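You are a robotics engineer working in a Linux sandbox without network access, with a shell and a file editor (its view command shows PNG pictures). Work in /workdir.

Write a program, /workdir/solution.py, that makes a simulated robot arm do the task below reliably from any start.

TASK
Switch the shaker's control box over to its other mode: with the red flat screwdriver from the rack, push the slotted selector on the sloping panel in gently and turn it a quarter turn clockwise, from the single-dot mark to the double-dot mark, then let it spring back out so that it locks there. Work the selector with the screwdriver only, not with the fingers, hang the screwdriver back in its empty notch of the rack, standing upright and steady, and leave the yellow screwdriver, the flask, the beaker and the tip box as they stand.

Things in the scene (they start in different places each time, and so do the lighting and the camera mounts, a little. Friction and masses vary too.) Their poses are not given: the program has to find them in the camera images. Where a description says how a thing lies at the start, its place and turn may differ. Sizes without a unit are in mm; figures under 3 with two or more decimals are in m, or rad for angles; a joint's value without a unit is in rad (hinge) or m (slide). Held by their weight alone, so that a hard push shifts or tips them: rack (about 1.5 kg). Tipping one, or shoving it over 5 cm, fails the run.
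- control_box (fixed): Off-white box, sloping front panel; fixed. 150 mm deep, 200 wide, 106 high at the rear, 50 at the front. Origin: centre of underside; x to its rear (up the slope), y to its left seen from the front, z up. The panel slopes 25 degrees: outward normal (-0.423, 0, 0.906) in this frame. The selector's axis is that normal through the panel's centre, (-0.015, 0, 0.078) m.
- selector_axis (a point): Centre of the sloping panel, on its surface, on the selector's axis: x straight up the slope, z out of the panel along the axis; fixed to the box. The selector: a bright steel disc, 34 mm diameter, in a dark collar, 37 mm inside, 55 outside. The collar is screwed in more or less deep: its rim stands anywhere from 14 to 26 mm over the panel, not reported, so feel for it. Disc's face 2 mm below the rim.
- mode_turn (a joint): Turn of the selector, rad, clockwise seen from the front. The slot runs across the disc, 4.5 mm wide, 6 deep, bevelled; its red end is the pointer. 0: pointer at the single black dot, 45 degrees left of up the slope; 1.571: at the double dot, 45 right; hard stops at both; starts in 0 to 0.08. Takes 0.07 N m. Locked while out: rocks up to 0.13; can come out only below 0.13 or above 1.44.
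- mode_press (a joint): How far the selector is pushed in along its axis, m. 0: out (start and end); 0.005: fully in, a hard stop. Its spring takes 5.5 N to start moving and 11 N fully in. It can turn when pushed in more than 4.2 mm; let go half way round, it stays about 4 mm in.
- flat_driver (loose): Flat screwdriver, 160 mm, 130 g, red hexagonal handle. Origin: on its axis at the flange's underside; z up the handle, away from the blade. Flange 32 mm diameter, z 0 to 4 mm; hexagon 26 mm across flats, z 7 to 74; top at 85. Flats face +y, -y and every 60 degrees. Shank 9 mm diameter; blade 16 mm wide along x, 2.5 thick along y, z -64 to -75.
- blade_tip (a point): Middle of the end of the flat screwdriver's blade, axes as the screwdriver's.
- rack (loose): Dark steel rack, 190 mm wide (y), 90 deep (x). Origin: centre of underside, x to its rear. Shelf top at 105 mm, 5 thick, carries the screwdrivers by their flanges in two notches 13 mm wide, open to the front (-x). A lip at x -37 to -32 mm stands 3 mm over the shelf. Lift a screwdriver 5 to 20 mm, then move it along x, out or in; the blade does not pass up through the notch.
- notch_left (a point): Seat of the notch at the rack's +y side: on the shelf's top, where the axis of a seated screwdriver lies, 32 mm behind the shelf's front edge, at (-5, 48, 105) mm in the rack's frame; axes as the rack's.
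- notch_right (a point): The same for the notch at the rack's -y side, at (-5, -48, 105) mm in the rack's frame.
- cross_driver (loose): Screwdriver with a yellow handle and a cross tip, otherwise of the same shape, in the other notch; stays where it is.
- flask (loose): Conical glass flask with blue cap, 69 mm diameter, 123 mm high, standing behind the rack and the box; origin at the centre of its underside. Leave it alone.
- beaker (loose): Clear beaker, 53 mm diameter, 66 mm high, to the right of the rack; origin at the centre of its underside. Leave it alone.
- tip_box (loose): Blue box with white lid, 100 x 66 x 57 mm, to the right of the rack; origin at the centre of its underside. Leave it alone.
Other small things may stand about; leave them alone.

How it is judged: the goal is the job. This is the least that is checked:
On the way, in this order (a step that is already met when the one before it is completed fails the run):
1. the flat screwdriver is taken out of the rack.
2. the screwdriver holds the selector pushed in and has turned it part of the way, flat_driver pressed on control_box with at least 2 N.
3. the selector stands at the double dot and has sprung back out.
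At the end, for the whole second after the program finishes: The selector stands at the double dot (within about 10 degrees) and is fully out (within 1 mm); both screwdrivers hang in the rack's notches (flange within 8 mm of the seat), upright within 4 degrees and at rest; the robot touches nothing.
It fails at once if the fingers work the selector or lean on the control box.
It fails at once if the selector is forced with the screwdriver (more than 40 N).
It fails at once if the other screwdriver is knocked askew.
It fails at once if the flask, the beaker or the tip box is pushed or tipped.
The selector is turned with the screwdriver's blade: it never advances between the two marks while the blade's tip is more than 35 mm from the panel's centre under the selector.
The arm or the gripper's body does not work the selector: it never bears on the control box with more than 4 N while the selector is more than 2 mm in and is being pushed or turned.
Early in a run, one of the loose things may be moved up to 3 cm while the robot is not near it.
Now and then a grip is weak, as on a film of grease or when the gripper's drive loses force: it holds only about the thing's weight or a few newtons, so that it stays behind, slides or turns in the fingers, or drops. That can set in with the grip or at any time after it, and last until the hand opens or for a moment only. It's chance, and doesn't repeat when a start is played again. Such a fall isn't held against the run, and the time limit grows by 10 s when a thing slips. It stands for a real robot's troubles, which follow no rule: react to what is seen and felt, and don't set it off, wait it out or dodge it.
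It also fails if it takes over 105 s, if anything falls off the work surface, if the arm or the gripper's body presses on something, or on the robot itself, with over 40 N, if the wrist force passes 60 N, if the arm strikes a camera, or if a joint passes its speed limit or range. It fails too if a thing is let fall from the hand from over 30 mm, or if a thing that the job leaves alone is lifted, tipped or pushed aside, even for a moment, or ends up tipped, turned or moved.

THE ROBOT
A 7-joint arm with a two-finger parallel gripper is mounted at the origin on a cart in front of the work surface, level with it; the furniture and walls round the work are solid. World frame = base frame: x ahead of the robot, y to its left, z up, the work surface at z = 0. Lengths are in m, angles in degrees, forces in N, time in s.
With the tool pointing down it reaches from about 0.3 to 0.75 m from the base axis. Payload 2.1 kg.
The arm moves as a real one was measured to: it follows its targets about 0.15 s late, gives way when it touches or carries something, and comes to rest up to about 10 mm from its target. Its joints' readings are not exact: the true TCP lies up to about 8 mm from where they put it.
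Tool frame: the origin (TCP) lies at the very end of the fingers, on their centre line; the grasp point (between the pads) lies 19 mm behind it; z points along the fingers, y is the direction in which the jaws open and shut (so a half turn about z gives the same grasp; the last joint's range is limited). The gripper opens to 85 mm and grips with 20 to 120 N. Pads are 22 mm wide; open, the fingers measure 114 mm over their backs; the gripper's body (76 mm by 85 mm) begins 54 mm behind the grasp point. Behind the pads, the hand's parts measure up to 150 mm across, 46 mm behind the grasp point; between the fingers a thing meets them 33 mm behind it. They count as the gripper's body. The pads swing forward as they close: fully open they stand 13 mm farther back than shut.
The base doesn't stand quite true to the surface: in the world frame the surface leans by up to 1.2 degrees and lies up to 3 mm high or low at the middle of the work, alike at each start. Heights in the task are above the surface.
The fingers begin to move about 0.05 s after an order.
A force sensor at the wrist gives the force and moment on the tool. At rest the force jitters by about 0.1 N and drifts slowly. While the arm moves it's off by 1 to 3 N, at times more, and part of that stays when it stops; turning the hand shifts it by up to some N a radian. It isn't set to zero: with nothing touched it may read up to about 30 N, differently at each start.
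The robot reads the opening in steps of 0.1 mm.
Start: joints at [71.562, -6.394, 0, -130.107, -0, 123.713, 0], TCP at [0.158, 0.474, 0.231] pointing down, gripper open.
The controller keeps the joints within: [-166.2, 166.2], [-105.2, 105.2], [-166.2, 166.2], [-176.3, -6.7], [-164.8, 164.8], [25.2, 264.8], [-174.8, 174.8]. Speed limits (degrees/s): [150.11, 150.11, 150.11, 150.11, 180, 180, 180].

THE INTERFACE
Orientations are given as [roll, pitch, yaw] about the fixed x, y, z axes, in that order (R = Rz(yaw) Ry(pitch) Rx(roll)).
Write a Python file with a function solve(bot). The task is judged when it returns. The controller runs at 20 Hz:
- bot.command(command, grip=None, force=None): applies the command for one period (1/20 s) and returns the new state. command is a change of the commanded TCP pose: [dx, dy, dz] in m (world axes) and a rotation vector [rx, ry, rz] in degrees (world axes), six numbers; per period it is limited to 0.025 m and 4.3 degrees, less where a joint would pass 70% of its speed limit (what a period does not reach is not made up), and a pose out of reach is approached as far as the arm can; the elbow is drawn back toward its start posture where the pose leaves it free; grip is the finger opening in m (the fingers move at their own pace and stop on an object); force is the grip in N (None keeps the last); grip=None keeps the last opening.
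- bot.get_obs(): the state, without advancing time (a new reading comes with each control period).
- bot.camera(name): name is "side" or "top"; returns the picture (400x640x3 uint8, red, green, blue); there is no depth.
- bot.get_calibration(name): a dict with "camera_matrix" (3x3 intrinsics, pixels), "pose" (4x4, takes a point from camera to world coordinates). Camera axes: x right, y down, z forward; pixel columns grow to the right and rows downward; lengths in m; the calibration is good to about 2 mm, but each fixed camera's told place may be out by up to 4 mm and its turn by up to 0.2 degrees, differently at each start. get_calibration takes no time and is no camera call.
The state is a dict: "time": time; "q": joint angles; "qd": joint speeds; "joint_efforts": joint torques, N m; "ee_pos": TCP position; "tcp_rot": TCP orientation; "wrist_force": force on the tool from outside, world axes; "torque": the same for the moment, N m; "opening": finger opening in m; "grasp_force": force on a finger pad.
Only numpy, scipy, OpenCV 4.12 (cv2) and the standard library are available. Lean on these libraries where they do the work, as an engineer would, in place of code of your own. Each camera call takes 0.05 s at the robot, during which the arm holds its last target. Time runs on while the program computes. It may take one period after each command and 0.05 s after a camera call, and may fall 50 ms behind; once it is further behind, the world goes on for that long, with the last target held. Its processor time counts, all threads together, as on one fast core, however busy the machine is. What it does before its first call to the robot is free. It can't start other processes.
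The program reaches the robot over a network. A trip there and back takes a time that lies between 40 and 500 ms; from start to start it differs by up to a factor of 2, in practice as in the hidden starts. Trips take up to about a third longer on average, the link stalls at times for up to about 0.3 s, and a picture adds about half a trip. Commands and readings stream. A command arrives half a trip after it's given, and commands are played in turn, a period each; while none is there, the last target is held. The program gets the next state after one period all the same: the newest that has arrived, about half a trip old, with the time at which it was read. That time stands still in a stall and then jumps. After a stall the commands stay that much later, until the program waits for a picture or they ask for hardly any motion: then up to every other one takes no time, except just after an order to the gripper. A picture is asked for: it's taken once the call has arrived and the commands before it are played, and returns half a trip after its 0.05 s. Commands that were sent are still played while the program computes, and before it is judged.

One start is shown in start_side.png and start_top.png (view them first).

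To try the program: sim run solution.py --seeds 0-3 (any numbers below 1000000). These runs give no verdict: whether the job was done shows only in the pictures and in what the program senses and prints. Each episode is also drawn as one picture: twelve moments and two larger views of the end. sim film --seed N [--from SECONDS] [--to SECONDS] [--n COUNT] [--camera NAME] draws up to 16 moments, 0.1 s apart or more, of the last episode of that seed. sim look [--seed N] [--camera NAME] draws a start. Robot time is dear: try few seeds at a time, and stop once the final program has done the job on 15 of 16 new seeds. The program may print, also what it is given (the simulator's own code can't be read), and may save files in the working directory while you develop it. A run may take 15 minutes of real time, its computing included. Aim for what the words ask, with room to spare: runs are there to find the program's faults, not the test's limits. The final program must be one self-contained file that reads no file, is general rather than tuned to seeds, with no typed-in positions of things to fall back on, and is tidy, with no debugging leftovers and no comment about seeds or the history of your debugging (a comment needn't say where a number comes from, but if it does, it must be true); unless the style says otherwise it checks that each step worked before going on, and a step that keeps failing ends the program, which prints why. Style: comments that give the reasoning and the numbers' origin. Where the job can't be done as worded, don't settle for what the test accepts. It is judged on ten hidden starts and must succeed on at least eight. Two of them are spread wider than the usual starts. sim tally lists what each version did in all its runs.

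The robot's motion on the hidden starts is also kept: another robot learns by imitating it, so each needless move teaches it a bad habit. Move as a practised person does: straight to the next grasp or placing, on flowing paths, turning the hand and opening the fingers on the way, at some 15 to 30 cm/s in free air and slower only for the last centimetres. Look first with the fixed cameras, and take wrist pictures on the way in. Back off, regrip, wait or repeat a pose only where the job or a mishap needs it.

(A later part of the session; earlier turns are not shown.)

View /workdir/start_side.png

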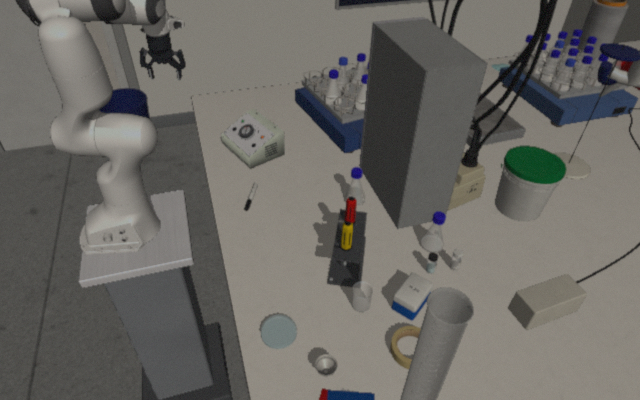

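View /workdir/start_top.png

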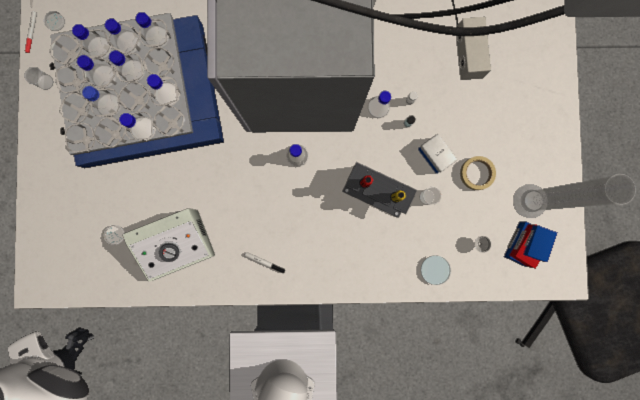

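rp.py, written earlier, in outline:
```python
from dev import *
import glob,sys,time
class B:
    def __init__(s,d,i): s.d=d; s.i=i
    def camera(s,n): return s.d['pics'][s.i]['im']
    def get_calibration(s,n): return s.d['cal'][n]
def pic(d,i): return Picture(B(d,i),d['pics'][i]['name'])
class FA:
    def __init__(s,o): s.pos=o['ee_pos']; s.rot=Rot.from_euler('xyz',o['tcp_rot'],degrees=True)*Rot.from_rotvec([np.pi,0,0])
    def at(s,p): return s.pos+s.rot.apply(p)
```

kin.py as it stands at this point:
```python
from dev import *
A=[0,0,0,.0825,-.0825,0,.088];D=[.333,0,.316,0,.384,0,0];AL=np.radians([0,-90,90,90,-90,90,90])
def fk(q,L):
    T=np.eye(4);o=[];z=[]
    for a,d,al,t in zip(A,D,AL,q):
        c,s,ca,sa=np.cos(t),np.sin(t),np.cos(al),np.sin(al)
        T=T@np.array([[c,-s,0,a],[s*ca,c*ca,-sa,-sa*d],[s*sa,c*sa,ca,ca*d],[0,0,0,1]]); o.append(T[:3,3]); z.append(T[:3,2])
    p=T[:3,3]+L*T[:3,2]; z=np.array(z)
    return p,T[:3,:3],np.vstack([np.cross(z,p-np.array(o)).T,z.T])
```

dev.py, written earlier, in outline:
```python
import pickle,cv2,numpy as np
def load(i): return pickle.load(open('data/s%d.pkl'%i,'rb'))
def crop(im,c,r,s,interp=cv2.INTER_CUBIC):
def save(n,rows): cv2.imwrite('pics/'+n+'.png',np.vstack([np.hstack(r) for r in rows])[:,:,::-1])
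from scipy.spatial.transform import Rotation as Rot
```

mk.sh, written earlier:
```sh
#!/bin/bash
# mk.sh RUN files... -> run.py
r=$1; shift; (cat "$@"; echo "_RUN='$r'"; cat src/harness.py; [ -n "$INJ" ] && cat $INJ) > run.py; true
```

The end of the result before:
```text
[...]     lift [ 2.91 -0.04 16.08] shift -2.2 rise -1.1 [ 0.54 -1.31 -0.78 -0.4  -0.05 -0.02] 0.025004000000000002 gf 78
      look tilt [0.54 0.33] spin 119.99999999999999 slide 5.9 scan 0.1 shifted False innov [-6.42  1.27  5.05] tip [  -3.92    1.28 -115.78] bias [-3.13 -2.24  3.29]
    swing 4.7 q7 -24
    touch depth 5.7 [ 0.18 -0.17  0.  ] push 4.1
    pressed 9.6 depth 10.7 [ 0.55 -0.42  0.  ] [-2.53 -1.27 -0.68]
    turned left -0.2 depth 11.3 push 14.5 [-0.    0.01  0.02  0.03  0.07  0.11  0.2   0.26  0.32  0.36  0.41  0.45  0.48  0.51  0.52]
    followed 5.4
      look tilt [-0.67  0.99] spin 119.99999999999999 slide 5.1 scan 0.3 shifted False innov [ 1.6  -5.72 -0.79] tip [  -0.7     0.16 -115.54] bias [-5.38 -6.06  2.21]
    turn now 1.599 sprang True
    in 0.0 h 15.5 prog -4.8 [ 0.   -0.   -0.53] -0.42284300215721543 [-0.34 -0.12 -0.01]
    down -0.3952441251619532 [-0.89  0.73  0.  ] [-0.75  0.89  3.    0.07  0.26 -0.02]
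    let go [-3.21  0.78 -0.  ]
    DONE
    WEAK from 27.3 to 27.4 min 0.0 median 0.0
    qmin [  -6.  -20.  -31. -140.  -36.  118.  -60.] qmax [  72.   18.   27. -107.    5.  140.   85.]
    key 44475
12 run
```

```bash
cd /workdir; python3 - <<'E'
from rp import *
d=pickle.load(open('data/r4_43154.pkl','rb')); top,side=pic(d,0),pic(d,1); r=Rack(top,side); print(r.shifts)
T=[crop(d['pics'][0]['im'],top.project(r.seat+.05*Z),36,5)]+[crop(p['im'],side.project(r.seat+.06*Z),36,5) for p in d['pics'][1:]]
print([p['tag'] for p in d['pics']]); T+=[T[0]*0]*(-len(T)%5); save('z',[np.uint8(np.clip(np.array(T[i:i+5])*1.5,0,255)) for i in range(0,len(T),5)])
E
ls pics/film*18.png
```

View /workdir/pics/z.png

```text
{'top': array([ 0.62, -0.47]), 'side': array([-0.69, -0.76])}
['__init__', '__init__', 'reach', 'lift', 'let_go', 'lift', 'let_go', 'let_go', 'let_go']
pics/film_50_18.png
```

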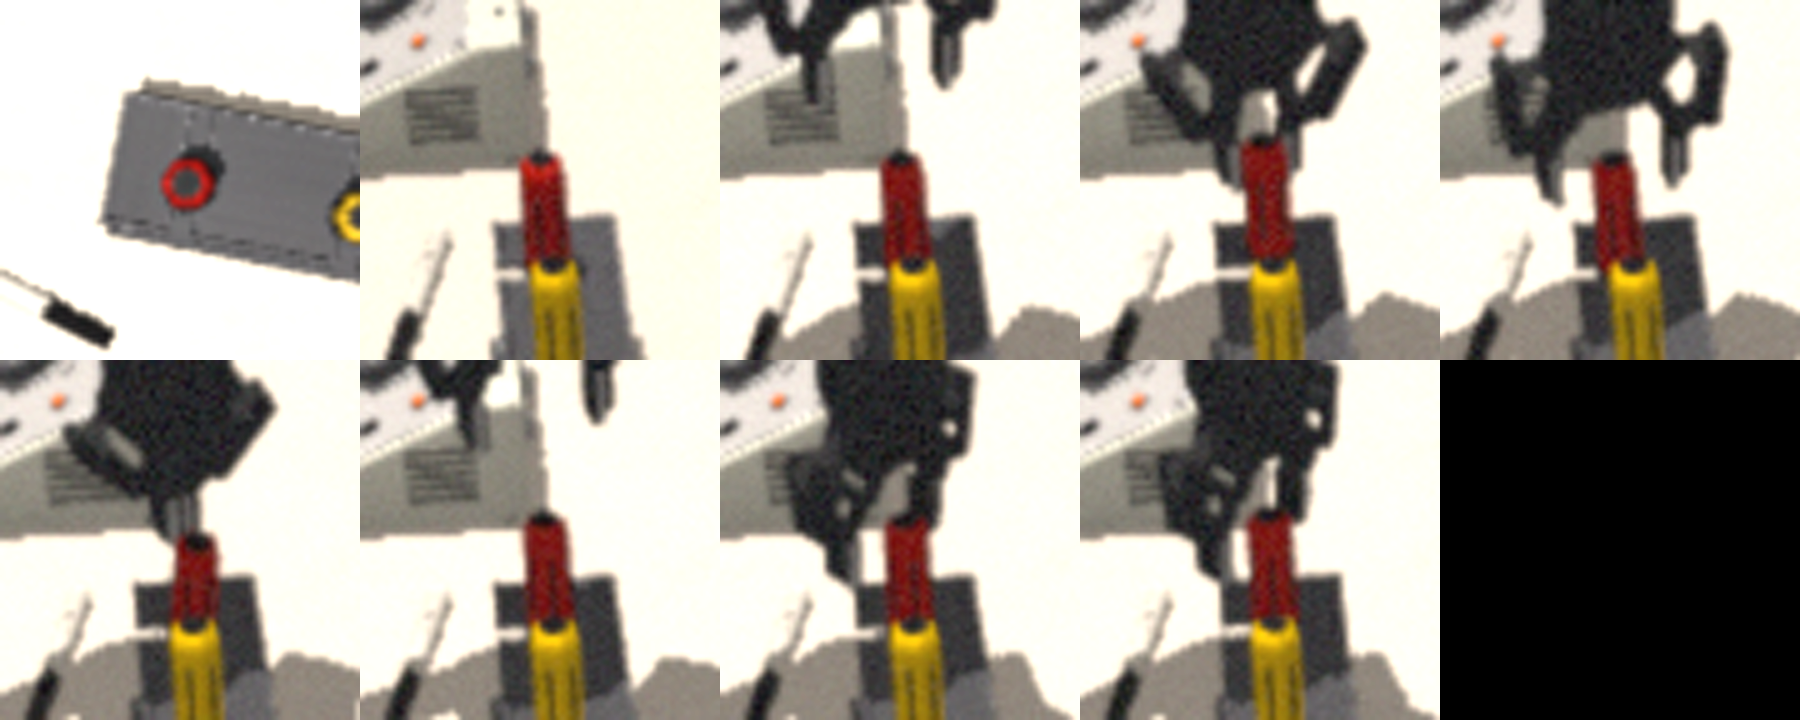

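```bash
cd /workdir; cat > t5.py <<'E'
from rp import *
def fh(picture, seat, hidden=(), mode=0):
    colour=picture.red
    def model(p): return handle_model(picture, np.r_[p[:2], seat[2]], turn_z(p[2]), p[3])
    def residual(p):
        c=patch.cover(model(p))
        return misfit(c[:,1:3], patch.read(colour))
    def cut(p,m):
        patch=Patch(picture,model(p),m,hidden)
        if mode: 
            y=cv2.dilate(np.uint8(picture.yellow[patch.window]>25),np.ones((3,3),np.uint8))
            y=cv2.dilate(y,np.ones((mode,1),np.uint8),anchor=(0,0))
            patch.mask&=y==0
        return patch
    p=np.r_[seat[:2],0,.0134]; patch=cut(p,4)
    p[:2],_=fit(lambda xy: residual(np.r_[xy, p[2:]]), p[:2], [0.001] * 2)
    patch=cut(p,2)
    p[2] = min(np.arange(0, 60, 7.5) * DEG, key=lambda a: np.abs(residual(np.r_[p[:2], a, p[3]])).sum())
    p, _ = fit(residual, p, [0.001, 0.001, 3 * DEG, 0.0005])
    return np.r_[p[:2],seat[2]]
for f in sorted(glob.glob('data/r[234]_*.pkl')):
    d=pickle.load(open(f,'rb')); top,side=pic(d,0),pic(d,1); r=Rack(top,side); h=pic(d,2); h.shift=side.shift
    sight=(r.seat-side.eye)*[1,1,0]; sight/=np.linalg.norm(sight); M=np.array([np.cross(sight,Z),sight])*1e3
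    g=min(handle_blobs(h,h.red,r.seat[2]),key=lambda p:np.linalg.norm(p-r.seat)); 
    print(f[5:-4],'L' if r.seat[1]>r.other[1] else 'R','blob',M@(g-r.seat),*[(M@(fh(side,r.seat,mode=m)-r.seat),M@(fh(h,g,mode=m)-r.seat)) for m in (0,4)])
E
OMP_NUM_THREADS=1 python3 t5.py | sed 's/array//g'
```

```text
r2_44652 R blob [  0.17 -10.47] (([-0.09, -0.36]), ([-0.04, -0.83])) (([-0.08, -0.3 ]), ([-0.14, -0.95]))
r2_45989 R blob [  0.21 -12.47] (([-0.04, -0.22]), ([ 0.01, -2.08])) (([-0.01, -0.04]), ([-0.01, -2.14]))
r2_46203 R blob [ -0.48 -12.31] (([-0.02, -0.18]), ([ 0. , -2.1])) (([-0.03,  0.06]), ([-0.05, -1.92]))
r2_46215 L blob [ -0.51 -12.67] (([ 0.12, -0.07]), ([-0.1, -0.9])) (([ 0.13, -0.6 ]), ([-0.07, -1.71]))
r3_43393 R blob [  0.13 -11.67] (([-0.14, -0.28]), ([-0.19, -2.21])) (([-0.14, -0.28]), ([-0.19, -2.21]))
r3_43654 R blob [  0.68 -11.12] (([ 0.02, -0.08]), ([ 0.34, -1.85])) (([-0.03,  0.1 ]), ([ 0.33, -1.66]))
r3_43757 R blob [  0.24 -10.84] (([-0.05, -0.27]), ([ 0.06, -0.81])) (([ 0.02, -0.12]), ([ 0.07, -0.5 ]))
r3_43975 L blob [ 0.13 -9.17] (([ 0.06, -0.56]), ([ 0.02, -0.74])) (([ 0.06, -0.56]), ([ 0.02, -0.74]))
r3_44623 R blob [  0.68 -11.51] (([ 0.26, -0.05]), ([ 0.53, -1.36])) (([0.63, 0.15]), ([ 0.62, -1.35]))
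r3_45001 L blob [ -0.24 -10.79] (([-0.03, -0.19]), ([-0.1 , -0.43])) (([-0.03, -0.19]), ([-0.1 , -0.43]))
r3_46395 L blob [  0.55 -11.53] (([ 0.09, -0.03]), ([ 0.56, -1.11])) (([ 0.03, -0.05]), ([ 0.41, -1.71]))
r3_46400 L blob [  0.6  -16.31] (([-0.  , -0.36]), ([-0.01, -3.05])) (([-0.  , -0.36]), ([-0.01, -3.05]))
r4_43154 L blob [ 0.24 -8.9 ] (([-0.13, -0.06]), ([ 0.63, 10.6 ])) (([-0.05, -1.64]), ([ 0.46, -2.56]))
r4_43648 L blob [  0.12 -12.02] (([ 0.08, -0.28]), ([ 0.16, -0.57])) (([ 0.11, -0.33]), ([ 0.26, -1.1 ]))
r4_43778 L blob [  0.88 -11.36] (([0.03, 0.06]), ([ 0.2 , -0.18])) (([0.03, 0.06]), ([ 0.23, -0.22]))
r4_44016 L blob [-0.44 -9.59] (([ 0.04, -0.11]), ([-0.04, -0.34])) (([ 0.04, -0.8 ]), ([-0.07, -0.98]))
r4_44160 L blob [  0.16 -11.02] (([ 0.01, -0.  ]), ([ 0.  , -1.44])) (([-0.08,  0.48]), ([-0.06, -1.22]))
r4_44320 L blob [  0.36 -12.67] (([-0.04, -0.16]), ([ 0.27, -0.43])) (([-0.12, -0.31]), ([ 0.21, -0.95]))
r4_44475 L blob [ -0.26 -11.1 ] (([-0.07, -0.02]), ([-0.12,  0.47])) (([-0.07, -0.02]), ([-0.12,  0.47]))
r4_45957 L blob [ -0.65 -12.96] (([ 0.07, -0.18]), ([-0.32, -1.48])) (([ 0.07, -0.18]), ([-0.32, -1.48]))
r4_46018 R blob [-0.17 -9.85] (([-0.06,  0.04]), ([-0.14, -0.14])) (([ 0.04, -0.1 ]), ([-0.11, -0.25]))
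r4_46148 L blob [  0.08 -10.79] (([-0.12, -0.41]), ([-0.01, -0.91])) (([ 0.08, -1.16]), ([ 0.22, -2.25]))
r4_46485 L blob [ -0.   -12.55] (([ 0.01, -0.5 ]), ([ 0.05, -2.69])) (([ 0.01, -0.5 ]), ([ 0.05, -2.69]))
r4_46757 R blob [  0.48 -10.1 ] (([ 0.04, -0.27]), ([ 0.16, -0.06])) (([ 0.04, -0.27]), ([ 0.16, -0.06]))
```

```bash
cd /workdir; cat > t6.py <<'E'
from kin import *
from scipy.optimize import least_squares
import glob
d=pickle.load(open('data/r4_46757.pkl','rb'))
for l in d['log'][::10]:
    if l['q'][3]<-155: print('%.1f'%l['time'],l['tag'],l['q'].round(),((l['ee_pos']-l['goal'])*1e3).round())
def ik(p,R):
    f=lambda q:np.r_[(fk(q,.2804)[0]-p)*10,(Rot.from_matrix(fk(q,.2804)[1])*R.inv()).as_rotvec(),.01*q[2]]
    return np.degrees(least_squares(f,np.radians([20,-40,0,-160,0,150,-50])).x)
for x,y in ((.407,.14),(.42,.03),(.40,.05),(.38,.1),(.37,.2)):
  for by in (-20,10,30):
    Rb=Rot.from_euler('ZY',[by,-25],degrees=True); R=Rb*Rot.from_euler('xyz',[180,0,90],degrees=True)
    print(x,y,by,[ik(np.array([x,y,.078])+Rb.apply([0,0,h+.118]),R)[[1,3,4,5]].round() for h in (.005,.075)])
rows=[]
for f in sorted(glob.glob('data/r[34]_*.pkl'))[:20]:
    d=pickle.load(open(f,'rb')); T=[p['im'] for p in d['pics'] if p['name']=='top']
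    rows.append(np.uint8(np.clip(128+(T[-1]*1.-T[0])*2,0,255))[70:310,160:540])
save('z',[rows[i:i+5] for i in range(0,20,5)])
E
python3 t6.py
```

View /workdir/pics/z.png

```text
10.3 carry [ -15.  -55.    4. -155.   10.  115. -115.] [ 15. -67.  10.]
10.8 carry [  -1.  -69.   15. -167.   17.  120. -112.] [-10. -42.  36.]
11.3 switch [   5.  -63.   25. -174.   24.  135. -107.] [-9. -7. -1.]
12.3 insert [   5.  -61.   26. -174.   25.  138. -107.] [-26. -14.  16.]
12.8 insert [   4.  -48.   29. -173.   27.  149. -106.] [-10.  -4.  -3.]
13.3 insert [   3.  -47.   29. -173.   27.  150. -106.] [-9.  1. -2.]
13.8 insert [   3.  -46.   29. -173.   27.  151. -106.] [-9. -0.  1.]
14.3 insert [   3.  -44.   29. -173.   27.  153. -106.] [-9.  0.  2.]
14.8 press [   3.  -42.   29. -173.   27.  155. -106.] [-9.  1.  3.]
15.3 press [   3.  -41.   29. -173.   28.  156. -106.] [-8.  1.  6.]
15.8 turn [   3.  -41.   29. -173.   28.  156. -106.] [-4.  2.  6.]
16.3 turn [   2.  -41.   31. -173.   33.  157.  -97.] [1. 6. 2.]
16.8 turn [  -1.  -43.   36. -173.   39.  156.  -79.] [2. 5. 3.]
17.3 turn [  -4.  -45.   40. -173.   45.  155.  -60.] [1. 4. 4.]
17.8 turn [  -7.  -47.   45. -173.   50.  153.  -42.] [2. 3. 4.]
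18.3 turn [  -9.  -49.   47. -172.   54.  151.  -28.] [2. 2. 5.]
18.9 withdraw [ -10.  -49.   48. -172.   54.  151.  -25.] [ 6.  2. -1.]
19.4 withdraw [ -10.  -51.   48. -172.   54.  148.  -27.] [ 7.  4. -8.]
19.8 withdraw [ -10.  -54.   46. -172.   52.  144.  -27.] [ 13.   3. -37.]
20.9 bring_back [ -10.  -64.   42. -171.   47.  133.  -26.] [ 4.  2. -5.]
21.4 bring_back [ -10.  -66.   38. -170.   43.  129.  -25.] [ 14.  45. -54.]
21.9 bring_back [ -18.  -68.   17. -163.   23.  117.  -39.] [-18.  72. -12.]
0.407 0.14 -20 [array([ -32., -166.,  -35.,  145.]), array([ -43., -163.,  -28.,  130.])]
0.407 0.14 10 [array([ -41., -176.,  -13.,  160.]), array([ -58., -175.,   -9.,  140.])]
0.407 0.14 30 [array([ -40., -176.,   16.,  159.]), array([ -58., -174.,   11.,  140.])]
0.42 0.03 -20 [array([ -40., -174.,  -28.,  153.]), array([ -55., -172.,  -21.,  135.])]
0.42 0.03 10 [array([ -44., -178.,    9.,  159.]), array([ -62., -176.,    6.,  139.])]
0.42 0.03 30 [array([ -39., -173.,   30.,  152.]), array([ -54., -171.,   23.,  134.])]
0.4 0.05 -20 [array([ -44., -175.,  -29.,  149.]), array([ -58., -172.,  -23.,  131.])]
0.4 0.05 10 [array([ -50., -181.,    4.,  156.]), array([ -69., -179.,    3.,  135.])]
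0.4 0.05 30 [array([ -45., -177.,   26.,  151.]), array([ -61., -174.,   20.,  132.])]
0.38 0.1 -20 [array([ -43., -174.,  -32.,  144.]), array([ -55., -170.,  -26.,  127.])]
0.38 0.1 10 [array([ -54., -183.,   -6.,  154.]), array([ -73., -180.,   -5.,  132.])]
0.38 0.1 30 [array([ -51., -181.,   18.,  152.]), array([ -69., -178.,   14.,  131.])]
0.37 0.2 -20 [array([ -29., -163.,  -36.,  139.]), array([ -39., -159.,  -29.,  125.])]
0.37 0.2 10 [array([ -42., -176.,  -24.,  155.]), array([ -58., -174.,  -17.,  136.])]
0.37 0.2 30 [array([ -44., -179.,    2.,  160.]), array([ -63., -177.,    2.,  139.])]
```

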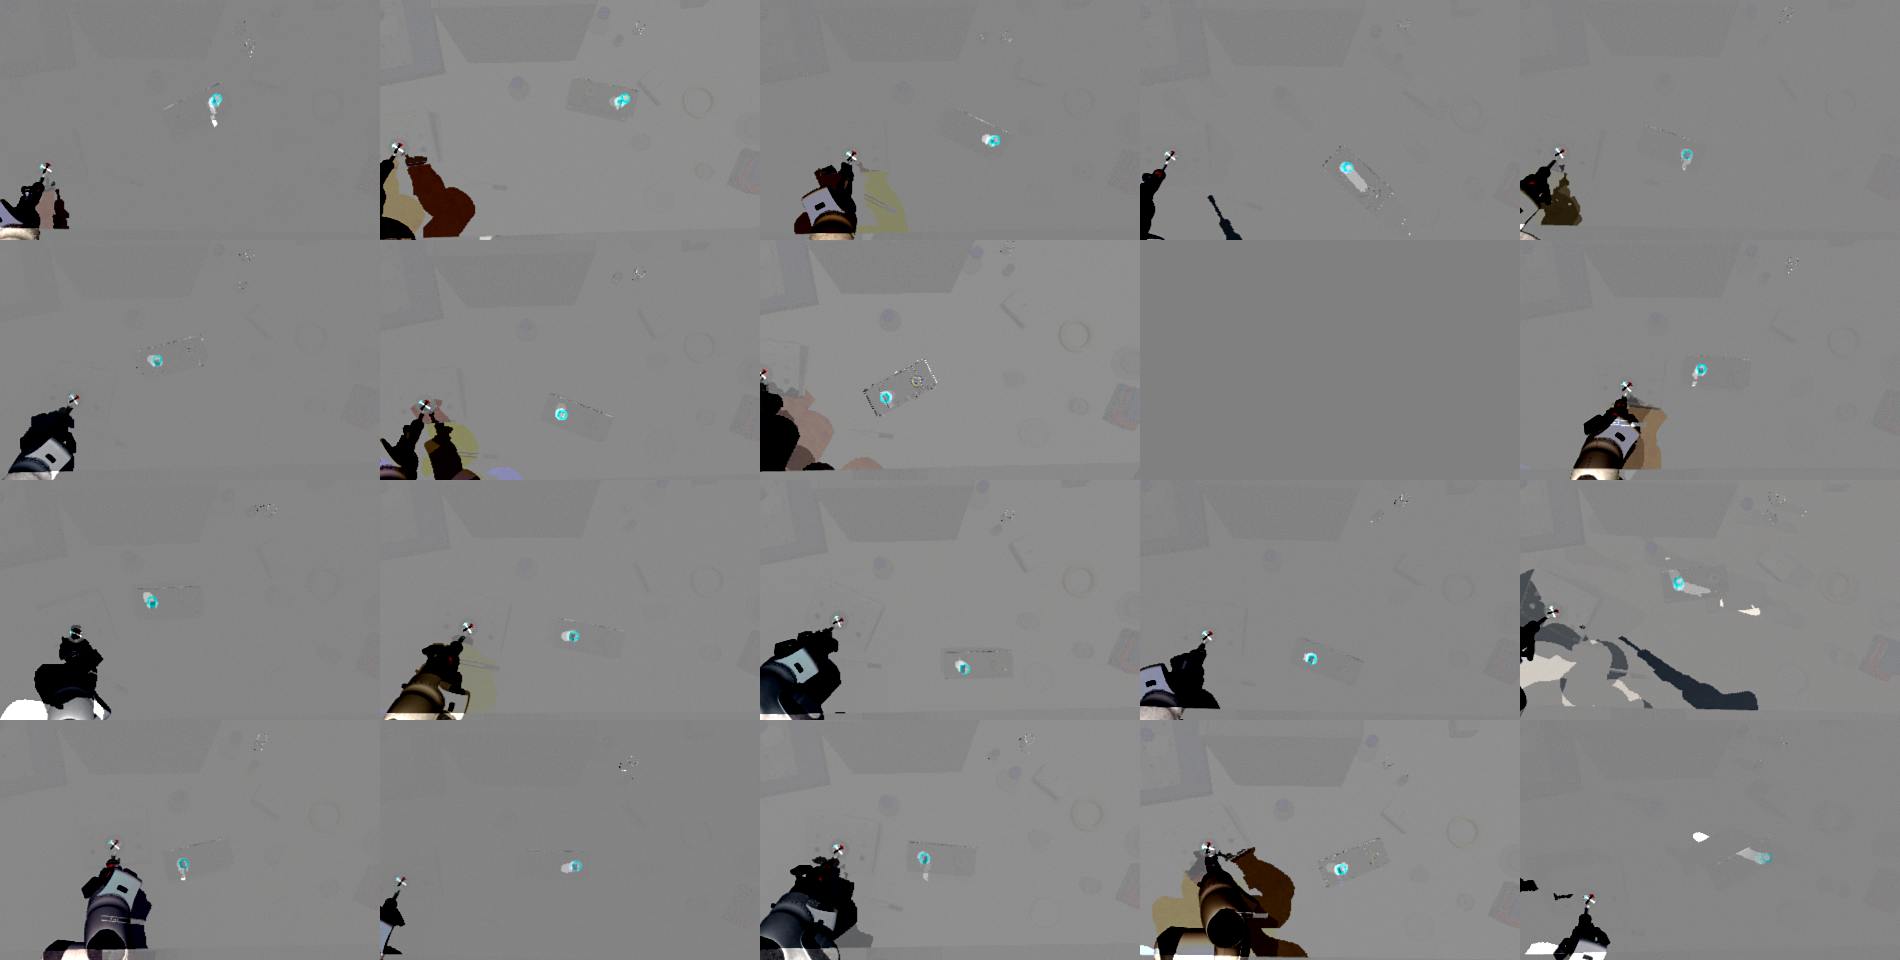

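```bash
cd /workdir; cat > t7.py <<'E'
from dev import *
import glob,sys
P=[];T=np.arange(0,7,.05)
F=[];S=[];D=[];N=[]
for f in sorted(glob.glob('data/%s*.pkl'%sys.argv[1])):
    d=pickle.load(open(f,'rb')); L=[l for l in d['log'] if l['tag'] in('press','turn','withdraw')]
    if not L: continue
    g=lambda k:np.array([l[k] for l in L]); R=Rot.from_euler('xyz',g('tcp_rot'),degrees=True)*Rot.from_rotvec([np.pi,0,0]); W=np.c_[g('wrist_force'),g('torque')]-g('zero'); ax=R.apply([0,0,1])
    t=g('time')-[l for l in L if l['tag']=='turn'][0]['time']+1.5
    F.append(np.interp(T,t,(W[:,:3]*ax).sum(1))); S.append(np.interp(T,t,np.linalg.norm(np.cross(W[:,3:],ax),axis=1)/.3)); 
plot('p',T,[('axial',np.array(F[:6]).T),('side',np.array(S[:6]).T),('axial',np.array(F[6:12]).T),('side',np.array(S[6:12]).T)],H=300)
E
python3 t7.py r4_
```

View /workdir/pics/p.png

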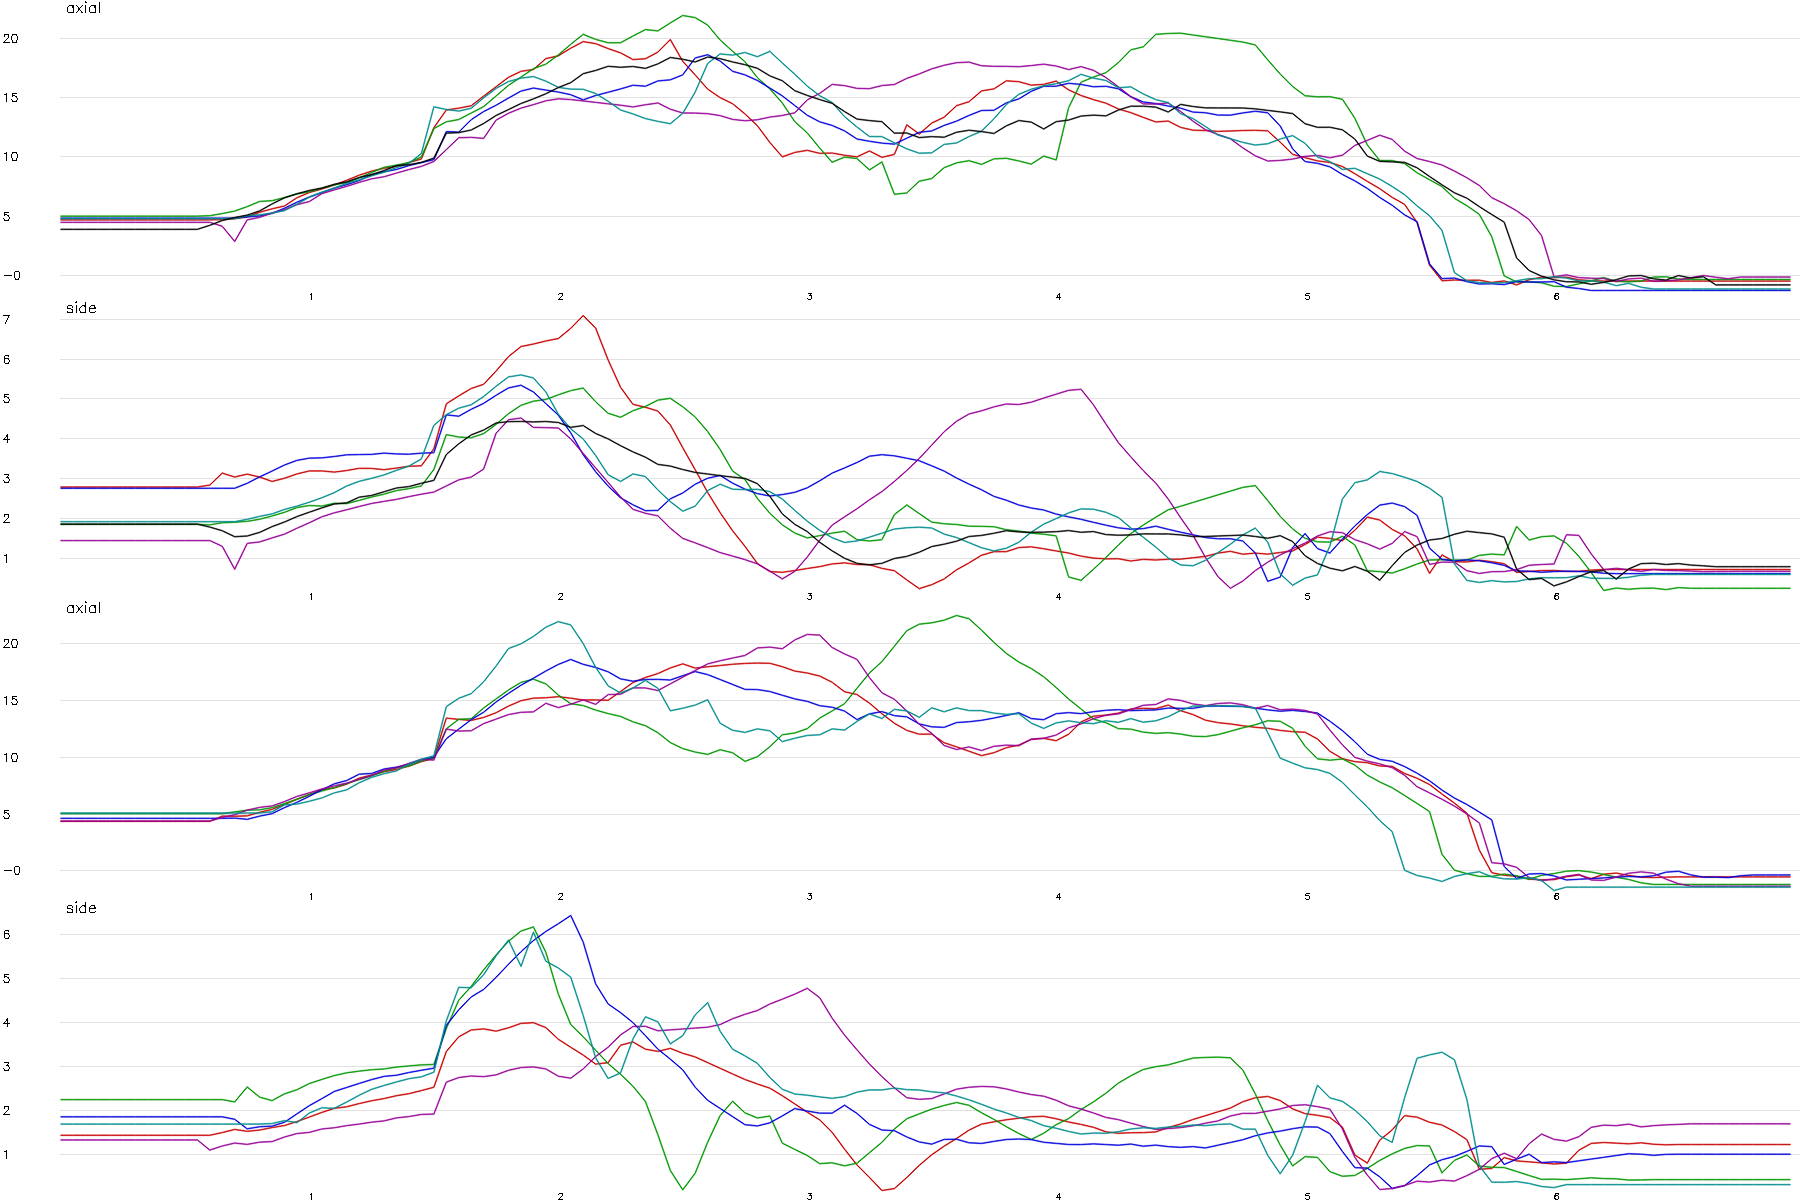

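```bash
cd /workdir; ls; wc src/*; cat src/a_base.py
```

```bash
cd /workdir; cat src/b_held.py src/c_arm.py
```

```bash
cd /workdir; cat src/d_job.py; cat src/harness.py mk.sh ed.py
```

```text
a1.py
a2.py
a3.py
c1.py
c2.py
c3.py
c4.py
data
dev.py
ed.py
exp1.py
grab.py
kin.py
mk.sh
o1
o2
o3
p1.py
pics
pl.py
rp.py
run.py
src
start_side.png
start_top.png
t1.py
t2.py
t3.py
t4.py
t5.py
t6.py
t7.py
v1.py
  363  2048 16798 src/a_base.py
  128   865  6974 src/b_held.py
  187  1069  8550 src/c_arm.py
  546  3241 27687 src/d_job.py
   28    87  1778 src/exp2.py
   34   122  1708 src/harness.py
 1286  7432 63495 total
import cv2
import numpy as np
from scipy.interpolate import BSpline
from scipy.optimize import least_squares
from scipy.spatial.transform import Rotation

cv2.setNumThreads(1)  # all threads' time is charged to the robot's clock

X, Y, Z = np.eye(3)
DEG = np.pi / 180
TICK = 0.05

# Sizes from the task's description, in m.
SHELF_Z = 0.105
NOTCH_X, NOTCH_Y = -0.005, 0.048
HANDLE_TOP = 0.085
TIP = np.array([0, 0, -0.075])  # in the screwdriver's frame
PANEL_Z = 0.078
SLOPE = 25 * DEG
SLOT_DEPTH = 0.006


class Failed(Exception):
    """A step that cannot be completed; the message says why."""


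def turn_z(angle):
    return Rotation.from_rotvec(angle * Z)


def heading(rot):
    x = rot.apply(X)
    return np.arctan2(x[1], x[0])


def wrap(angle, period):
    return (angle + period / 2) % period - period / 2


# ---------------------------------------------------------------- pictures

class Picture:
    """One picture with its calibration, colour-balanced on the work surface."""

    def __init__(self, bot, name):
        self.name = name
        image = bot.camera(name).astype(np.float32)
        calibration = bot.get_calibration(name)
        self.matrix = calibration["camera_matrix"]
        self.axes, self.eye = calibration["pose"][:3, :3], calibration["pose"][:3, 3]
        self.shift = np.zeros(2)  # local correction of the calibration, pixels
        self.blur = {"top": 0.55, "side": 0.75}[name]  # pixels, fitted on sample pictures
        # Most of the arm's reach is bare surface, so the median there is the light's colour.
        reach = np.mgrid[0.35:0.7:15j, -0.45:0.45:30j, 0:0:1j].reshape(3, -1).T
        u, v = np.clip(self.project(reach), 0, [639, 399]).astype(int).T
        self.rgb = image * (180 / np.median(image[v, u], axis=0))
        r, g, b = cv2.split(self.rgb)
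        self.grey = (r + g + b) / 3 + 1
        # Both are zero on anything grey, whatever its brightness.
        self.red = np.maximum(r - g - np.maximum(g - b, 0), 0)
        self.yellow = np.maximum(np.minimum(r, g) - b, 0)

    def project(self, points):
        local = (points - self.eye) @ self.axes
        return local[..., :2] / local[..., 2:] * np.diag(self.matrix)[:2] + self.matrix[:2, 2] + self.shift

    def sample(self, image, points):
        """An image's values at a 2-d array of points."""
        pixels = self.project(points).astype(np.float32)
        return cv2.remap(image, pixels[..., 0], pixels[..., 1], cv2.INTER_LINEAR)

    def at_height(self, pixel, z):
        ray = self.axes @ np.linalg.solve(self.matrix, np.r_[pixel - self.shift, 1])
        return self.eye + ray * (z - self.eye[2]) / ray[2]

    def blobs(self, mask, z, least, most):
        """Places, at height z, of the mask's blobs of least to most pixels."""
        _, _, stats, centres = cv2.connectedComponentsWithStats(mask.astype(np.uint8))
        return [self.at_height(c, z) for c, s in zip(centres[1:], stats[1:]) if least <= s[4] <= most]


def ring(radius, z, count=16, x=0.0, y=0.0):
    a = np.arange(count) * 2 * np.pi / count
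    return np.column_stack([x + radius * np.cos(a), y + radius * np.sin(a), np.full(count, z)])


def prism(radius, z0, z1, count=16, x=0.0, y=0.0):
    return np.vstack([ring(radius, z0, count, x, y), ring(radius, z1, count, x, y)])


def brick(xs, ys, zs):
    return np.array([(x, y, z) for x in xs for y in ys for z in zs], float)


def place(layers, rot, origin):
    matrix = rot.as_matrix().T
    return [[shape @ matrix + origin for shape in layer] for layer in layers]


class Patch:
    """The pixels round a model, for comparing them with a drawing of that model.

    A pixel spans about 3 mm and the slot leaves the blade 1 mm each way, so poses come from
    fitting whole drawings, not from single pixels. A model is a list of layers, back to front;
    a layer is a list of convex shapes of one colour, which is solved for, as the light varies.
    """

    FINE = 8  # drawing resolution, per pixel

    def __init__(self, picture, layers, margin, hidden=()):
        self.picture = picture
        pixels = picture.project(np.vstack([shape for layer in layers for shape in layer]))
        self.corner = np.clip(pixels.min(0) - margin - 2, 0, [630, 390]).astype(int)
        end = np.clip(pixels.max(0) + margin + 4, self.corner + 10, [640, 400]).astype(int)
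        self.window = np.s_[self.corner[1]:end[1], self.corner[0]:end[0]]
        self.size = tuple(end - self.corner)
        self.mask = self.outline(layers, margin) & ~self.outline([hidden], 0)

    def outline(self, layers, margin):
        """The window's pixels that lie on the layers or within the margin of them."""
        disc = cv2.getStructuringElement(cv2.MORPH_ELLIPSE, (2 * margin + 1,) * 2)
        return cv2.dilate(np.uint8(self.draw(layers)[..., 0] < 0.8), disc) > 0

    def read(self, image):
        return image[self.window][self.mask]

    def cover(self, layers):
        return self.draw(layers)[self.mask]

    def draw(self, layers):
        """Each pixel's share of the background (column 0) and of each layer."""
        canvas = np.zeros((self.size[1] * self.FINE, self.size[0] * self.FINE), np.uint8)
        hidden = [np.zeros(self.size[::-1], np.uint8)]
        for layer in layers[::-1]:
            for shape in layer:
                outline = (self.picture.project(shape) - self.corner + 0.5) * self.FINE - 0.5
                cv2.fillConvexPoly(canvas, cv2.convexHull(np.int32(outline * 16)), 255, shift=4)
            hidden.append(cv2.resize(canvas, self.size, interpolation=cv2.INTER_AREA))
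        hidden.append(np.full_like(hidden[0], 255))
        shares = np.diff(np.dstack(hidden), axis=2)[..., ::-1] / np.float32(255)
        return cv2.GaussianBlur(shares, (5, 5), self.picture.blur)


def misfit(shares, values):
    """What is left of the pixel values once each layer has its best colour."""
    colours = np.linalg.solve(shares.T @ shares + 0.01 * np.eye(shares.shape[1]), shares.T @ values)
    return (shares @ colours - values).ravel()


def fit(residual, start, steps, rounds=8):
    """Robust least squares; steps are changes that move the drawing by about a quarter pixel."""
    start, steps = np.asarray(start, float), np.asarray(steps, float)
    # The solver's difference step is relative to the variable, so the variables sit near 30.
    result = least_squares(lambda u: residual(start + (u - 30) * steps), np.full(len(start), 30.0),
                           diff_step=1 / 30, loss="soft_l1", f_scale=8, max_nfev=rounds, xtol=1e-3, ftol=2e-3)
    return start + (result.x - 30) * steps, result.cost


def reconcile(pictures, pixels, guess):
    """The point that the cameras show at these pixels, at about the guess's height.

    Each camera is out by about 1.3 pixels and the leaning surface by about 5 mm. What is left
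    over goes into each picture's shift, so that near this point the two cameras agree exactly.
    """
    def residual(point):
        errors = [(p.project(point) - p.shift - uv) / 1.3 for p, uv in zip(pictures, pixels)]
        return np.r_[np.ravel(errors), (point[2] - guess[2]) / 0.005]

    point = least_squares(residual, guess).x
    for picture, uv in zip(pictures, pixels):
        picture.shift = picture.shift + uv - picture.project(point)
    return point


# ---------------------------------------------------------------- the rack and the handles

def handle_model(picture, origin, rot, radius=0.014):
    """Layers: flats, dome, dark stripes and cap. Dome, cap and stripes were measured in pictures."""
    eye = rot.inv().apply(picture.eye - origin)
    stripe = brick([0.013], [-0.0014, 0.0014], [0.015, 0.064])
    stripes = [stripe @ m.T for m in FLATS if eye @ m[:, 0] > 0.013]
    layers = [[prism(radius, 0.007, 0.074, 6), prism(0.013, 0.004, 0.007)],
              [np.vstack([ring(radius, 0.074, 6), ring(0.0095, 0.082)])],
              stripes + [prism(0.0078, 0.082, HANDLE_TOP)]]
    return place(layers, rot, origin)


FLATS = Rotation.from_euler("z", np.arange(30, 360, 60)[:, None], degrees=True).as_matrix()


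def fit_handle(picture, colour, seat, find_turn=False, hidden=()):
    """Origin, at the guess's height, and turn (modulo 60 degrees) of an upright handle."""
    def model(p):
        return handle_model(picture, np.r_[p[:2], seat[2]], turn_z(p[2]), p[3])

    def residual(p):
        return misfit(patch.cover(model(p))[:, 1:3], patch.read(colour))

    radius = {"top": 0.0142, "side": 0.0134}[picture.name]  # as the corners show, blurred
    p = np.r_[seat[:2], 0, radius]
    patch = Patch(picture, model(p), 4, hidden)
    p[:2], _ = fit(lambda xy: residual(np.r_[xy, p[2:]]), p[:2], [0.0007] * 2)
    if find_turn:
        patch = Patch(picture, model(p), 2)
        p[2] = min(np.arange(0, 60, 7.5) * DEG, key=lambda a: np.abs(residual(np.r_[p[:2], a, radius])).sum())
        p, _ = fit(residual, p, [0.0007, 0.0007, 3 * DEG, 0.0005])
    return np.r_[p[:2], seat[2]], p[2]


def handle_blobs(picture, colour, shelf=SHELF_Z):
    """Rough seats of the upright handles of one colour."""
    height = {"top": 0.07, "side": 0.047}[picture.name]  # middle of what shows of the handle
    mask = cv2.morphologyEx((colour > 22).astype(np.uint8), cv2.MORPH_CLOSE, np.ones((5, 5), np.uint8))
    return [p - height * Z for p in picture.blobs(mask, shelf + height, 40, 450)]


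def pair(firsts, seconds, distance, tolerance, what):
    """The two places, one of each list, whose spacing is nearest the given distance."""
    options = [(abs(np.linalg.norm(a - b) - distance), a, b) for a in firsts for b in seconds]
    options = [o for o in options if o[0] < tolerance]
    if not options:
        raise Failed(f"cannot see {what}")
    return min(options, key=lambda o: o[0])[1:]


class Rack:
    """Where the two screwdrivers hang, and how the red one's hexagon is turned."""

    def __init__(self, top, side):
        red, yellow = pair(handle_blobs(top, top.red), handle_blobs(top, top.yellow),
                           2 * NOTCH_Y, 0.012, "the two screwdrivers in the rack")
        red, turn_top = fit_handle(top, top.red, red, True)
        yellow, _ = fit_handle(top, top.yellow, yellow)
        red_side, turn_side = fit_handle(side, side.red, red, True)
        self.hexagon = turn_top + wrap(turn_side - turn_top, 60 * DEG) / 2
        pixels = [top.project(red), side.project(red_side)]
        self.seat = reconcile((top, side), pixels, red)
        self.other = yellow + self.seat - red
        self.handle = self.seat  # where the red one stands: after a regrip, not quite in its seat
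        self.shifts = {"top": top.shift, "side": side.shift}

    def find_again(self, side):
        """Follow the red handle in a side picture; returns how far it has moved, or None if it is gone."""
        places = [p for p in handle_blobs(side, side.red, self.seat[2]) if np.linalg.norm(p - self.seat) < 0.07]
        if not places:
            return None
        before = self.handle
        self.handle, self.hexagon = fit_handle(side, side.red, min(places, key=lambda p: np.linalg.norm(p - before)), True)
        return np.linalg.norm(self.handle - before)

    def shift_with_handle(self, side):
        """The whole rack has moved. Its new turn is the one that puts the yellow handle in its place."""
        options = self.handle + turn_z(np.arange(-30, 30.1, 0.5)[:, None] * DEG).apply(self.other - self.seat)
        middles = options[:, None] + np.linspace(0.01, 0.06, 6)[:, None] * Z
        yellow = side.sample(cv2.GaussianBlur(side.yellow, (0, 0), 3), middles)
        self.seat, self.other = self.handle, options[np.argmax(yellow.sum(axis=1))]

    def shift_with_yellow(self, top):
        """With the red one out, follow the rack by the yellow handle and its own outline."""
        places = [p for p in handle_blobs(top, top.yellow, self.other[2]) if np.linalg.norm(p - self.other) < 0.07]
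        if not places:
            return
        other, _ = fit_handle(top, top.yellow, places[0])
        if np.linalg.norm(other - self.other) < 0.003:
            return
        side = np.sign((self.seat - self.other) @ np.cross(Z, self.inward))

        def model(p):  # about the yellow seat; the shelf's rear edge was measured in pictures
            ys = np.array([-0.095, 0.095]) + side * NOTCH_Y
            steel = [brick([-0.04, 0.047], ys, [-SHELF_Z]), brick([0.047], ys, [-SHELF_Z, 0]), brick([-0.032, 0.047], ys, [0])]
            return place([steel, [prism(0.015, 0, 0.08)]], turn_z(p[2]), np.r_[p[:2], other[2]])

        p = np.r_[other[:2], np.arctan2(self.inward[1], self.inward[0])]
        for margin in 10, 3:
            patch = Patch(top, model(p), margin)
            p, _ = fit(lambda q: misfit(patch.cover(model(q)), patch.read(top.rgb)), p, [0.001, 0.001, 0.015], 15)
        if np.linalg.norm(p[:2] - other[:2]) < 0.004:  # else the handle was half hidden
            self.other, self.seat = other, other + turn_z(p[2]).apply(2 * side * NOTCH_Y * Y)

    @property
    def seated(self):
        """The shank cannot go past its seat or far to a side, so stopping short is the likely miss."""
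        off = self.handle - self.seat
        return off @ self.inward > -0.006 and np.linalg.norm(off) < 0.009

    @property
    def inward(self):
        """The rack's x axis: square to the line of the seats, away from the robot."""
        x = np.cross(self.seat - self.other, Z)
        return x * np.sign(x @ self.seat) / np.linalg.norm(x)


# ---------------------------------------------------------------- the selector

def panel_rotation(yaw):
    return Rotation.from_euler("ZY", [yaw, -SLOPE])


def panel_model(centre, yaw, rim, turn):
    """Lamps, buttons, collar, disc, pointer and slot; the trimmings were measured in pictures."""
    slot = turn_z(45 * DEG - turn).as_matrix().T
    face = [rim - 0.002]
    layers = [[ring(0.0063, 0.0053, 10, 0.0219, 0.0653)],
              [ring(0.0063, 0.0053, 10, 0.0219, -0.0653)],
              [ring(0.0083, 0.004, 10, -0.0196, y) for y in (0.0653, -0.0653)],
              [prism(0.0275, 0.007, rim, 20)],
              [ring(0.0275, rim, 20)],
              [ring(0.0166, face[0], 20)],
              [brick([0.009, 0.016], [-0.007, 0.007], face) @ slot],
              [brick([-0.017, 0.017], [-0.00225, 0.00225], face) @ slot]]
    return place(layers, panel_rotation(yaw), centre)


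class Selector:
    """The selector's axis, the height of its rim over the panel and its turn."""

    def __init__(self, top, side):
        r, g, b = cv2.split(top.rgb)
        green, orange = pair(top.blobs(g - np.maximum(r, b) > 14, 0.092, 3, 45),
                             top.blobs((r - b > 50) & (r - g > 25) & (g - b > 8), 0.092, 3, 45),
                             0.1306, 0.008, "the control box's two lamps")
        across = green - orange
        yaw = np.arctan2(-across[0], across[1])
        centre = (green + orange) / 2 - panel_rotation(yaw).apply([0.0219, 0, 0.0053])

        def residual(p):
            side.shift = p[5:]
            layers = panel_model(np.r_[p[:2], PANEL_Z], *p[2:5])
            return np.concatenate([misfit(k.cover(layers), k.read(k.picture.rgb)) for k in patches])

        p = np.r_[centre[:2], yaw, 0.02, 0.04, side.shift]
        layers = panel_model(np.r_[p[:2], PANEL_Z], *p[2:5])
        patches = [Patch(side, layers, 5)]
        p[5:], _ = fit(lambda shift: residual(np.r_[p[:5], shift]), p[5:], [0.5, 0.5])
        side.shift = p[5:]
        patches = [Patch(top, layers, 2), Patch(side, layers, 2)]
        p, _ = fit(residual, p, [0.0007, 0.0007, 0.01, 0.001, 0.07, 0.25, 0.25])
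        side.shift = p[5:]
        centre = np.r_[p[:2], PANEL_Z]
        self.centre = reconcile((top, side), [top.project(centre), side.project(centre)], centre)
        self.yaw, self.rim, self.turn = p[2:5]
        self.rot = panel_rotation(self.yaw)
        self.axis = self.rot.apply(Z)
        self.shifts = {"top": top.shift, "side": side.shift}

    def read_turn(self, top):
        """The selector's turn as a later picture from above shows it."""
        def layers(turn):
            return panel_model(self.centre, self.yaw, self.rim, turn)[4:]

        def residual(turn):
            return misfit(patch.cover(layers(turn[0])), patch.read(top.rgb))

        patch = Patch(top, layers(0)[1:2], 1)
        rough = min(np.arange(0, 1.7, 0.15)[:, None], key=lambda turn: np.abs(residual(turn)).sum())
        return fit(residual, rough, [0.07])[0][0]

    @property
    def face(self):
        """Centre of the disc's face. Left between the marks, the disc stays 4 mm in."""
        # Touch finds the face 2.5 mm higher, on average, than the pictures of the collar put it.
        height = self.rim - 0.002 + 0.0025 - 0.004 * (0.2 < self.turn < 1.44)
        return self.centre + height * self.axis
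```

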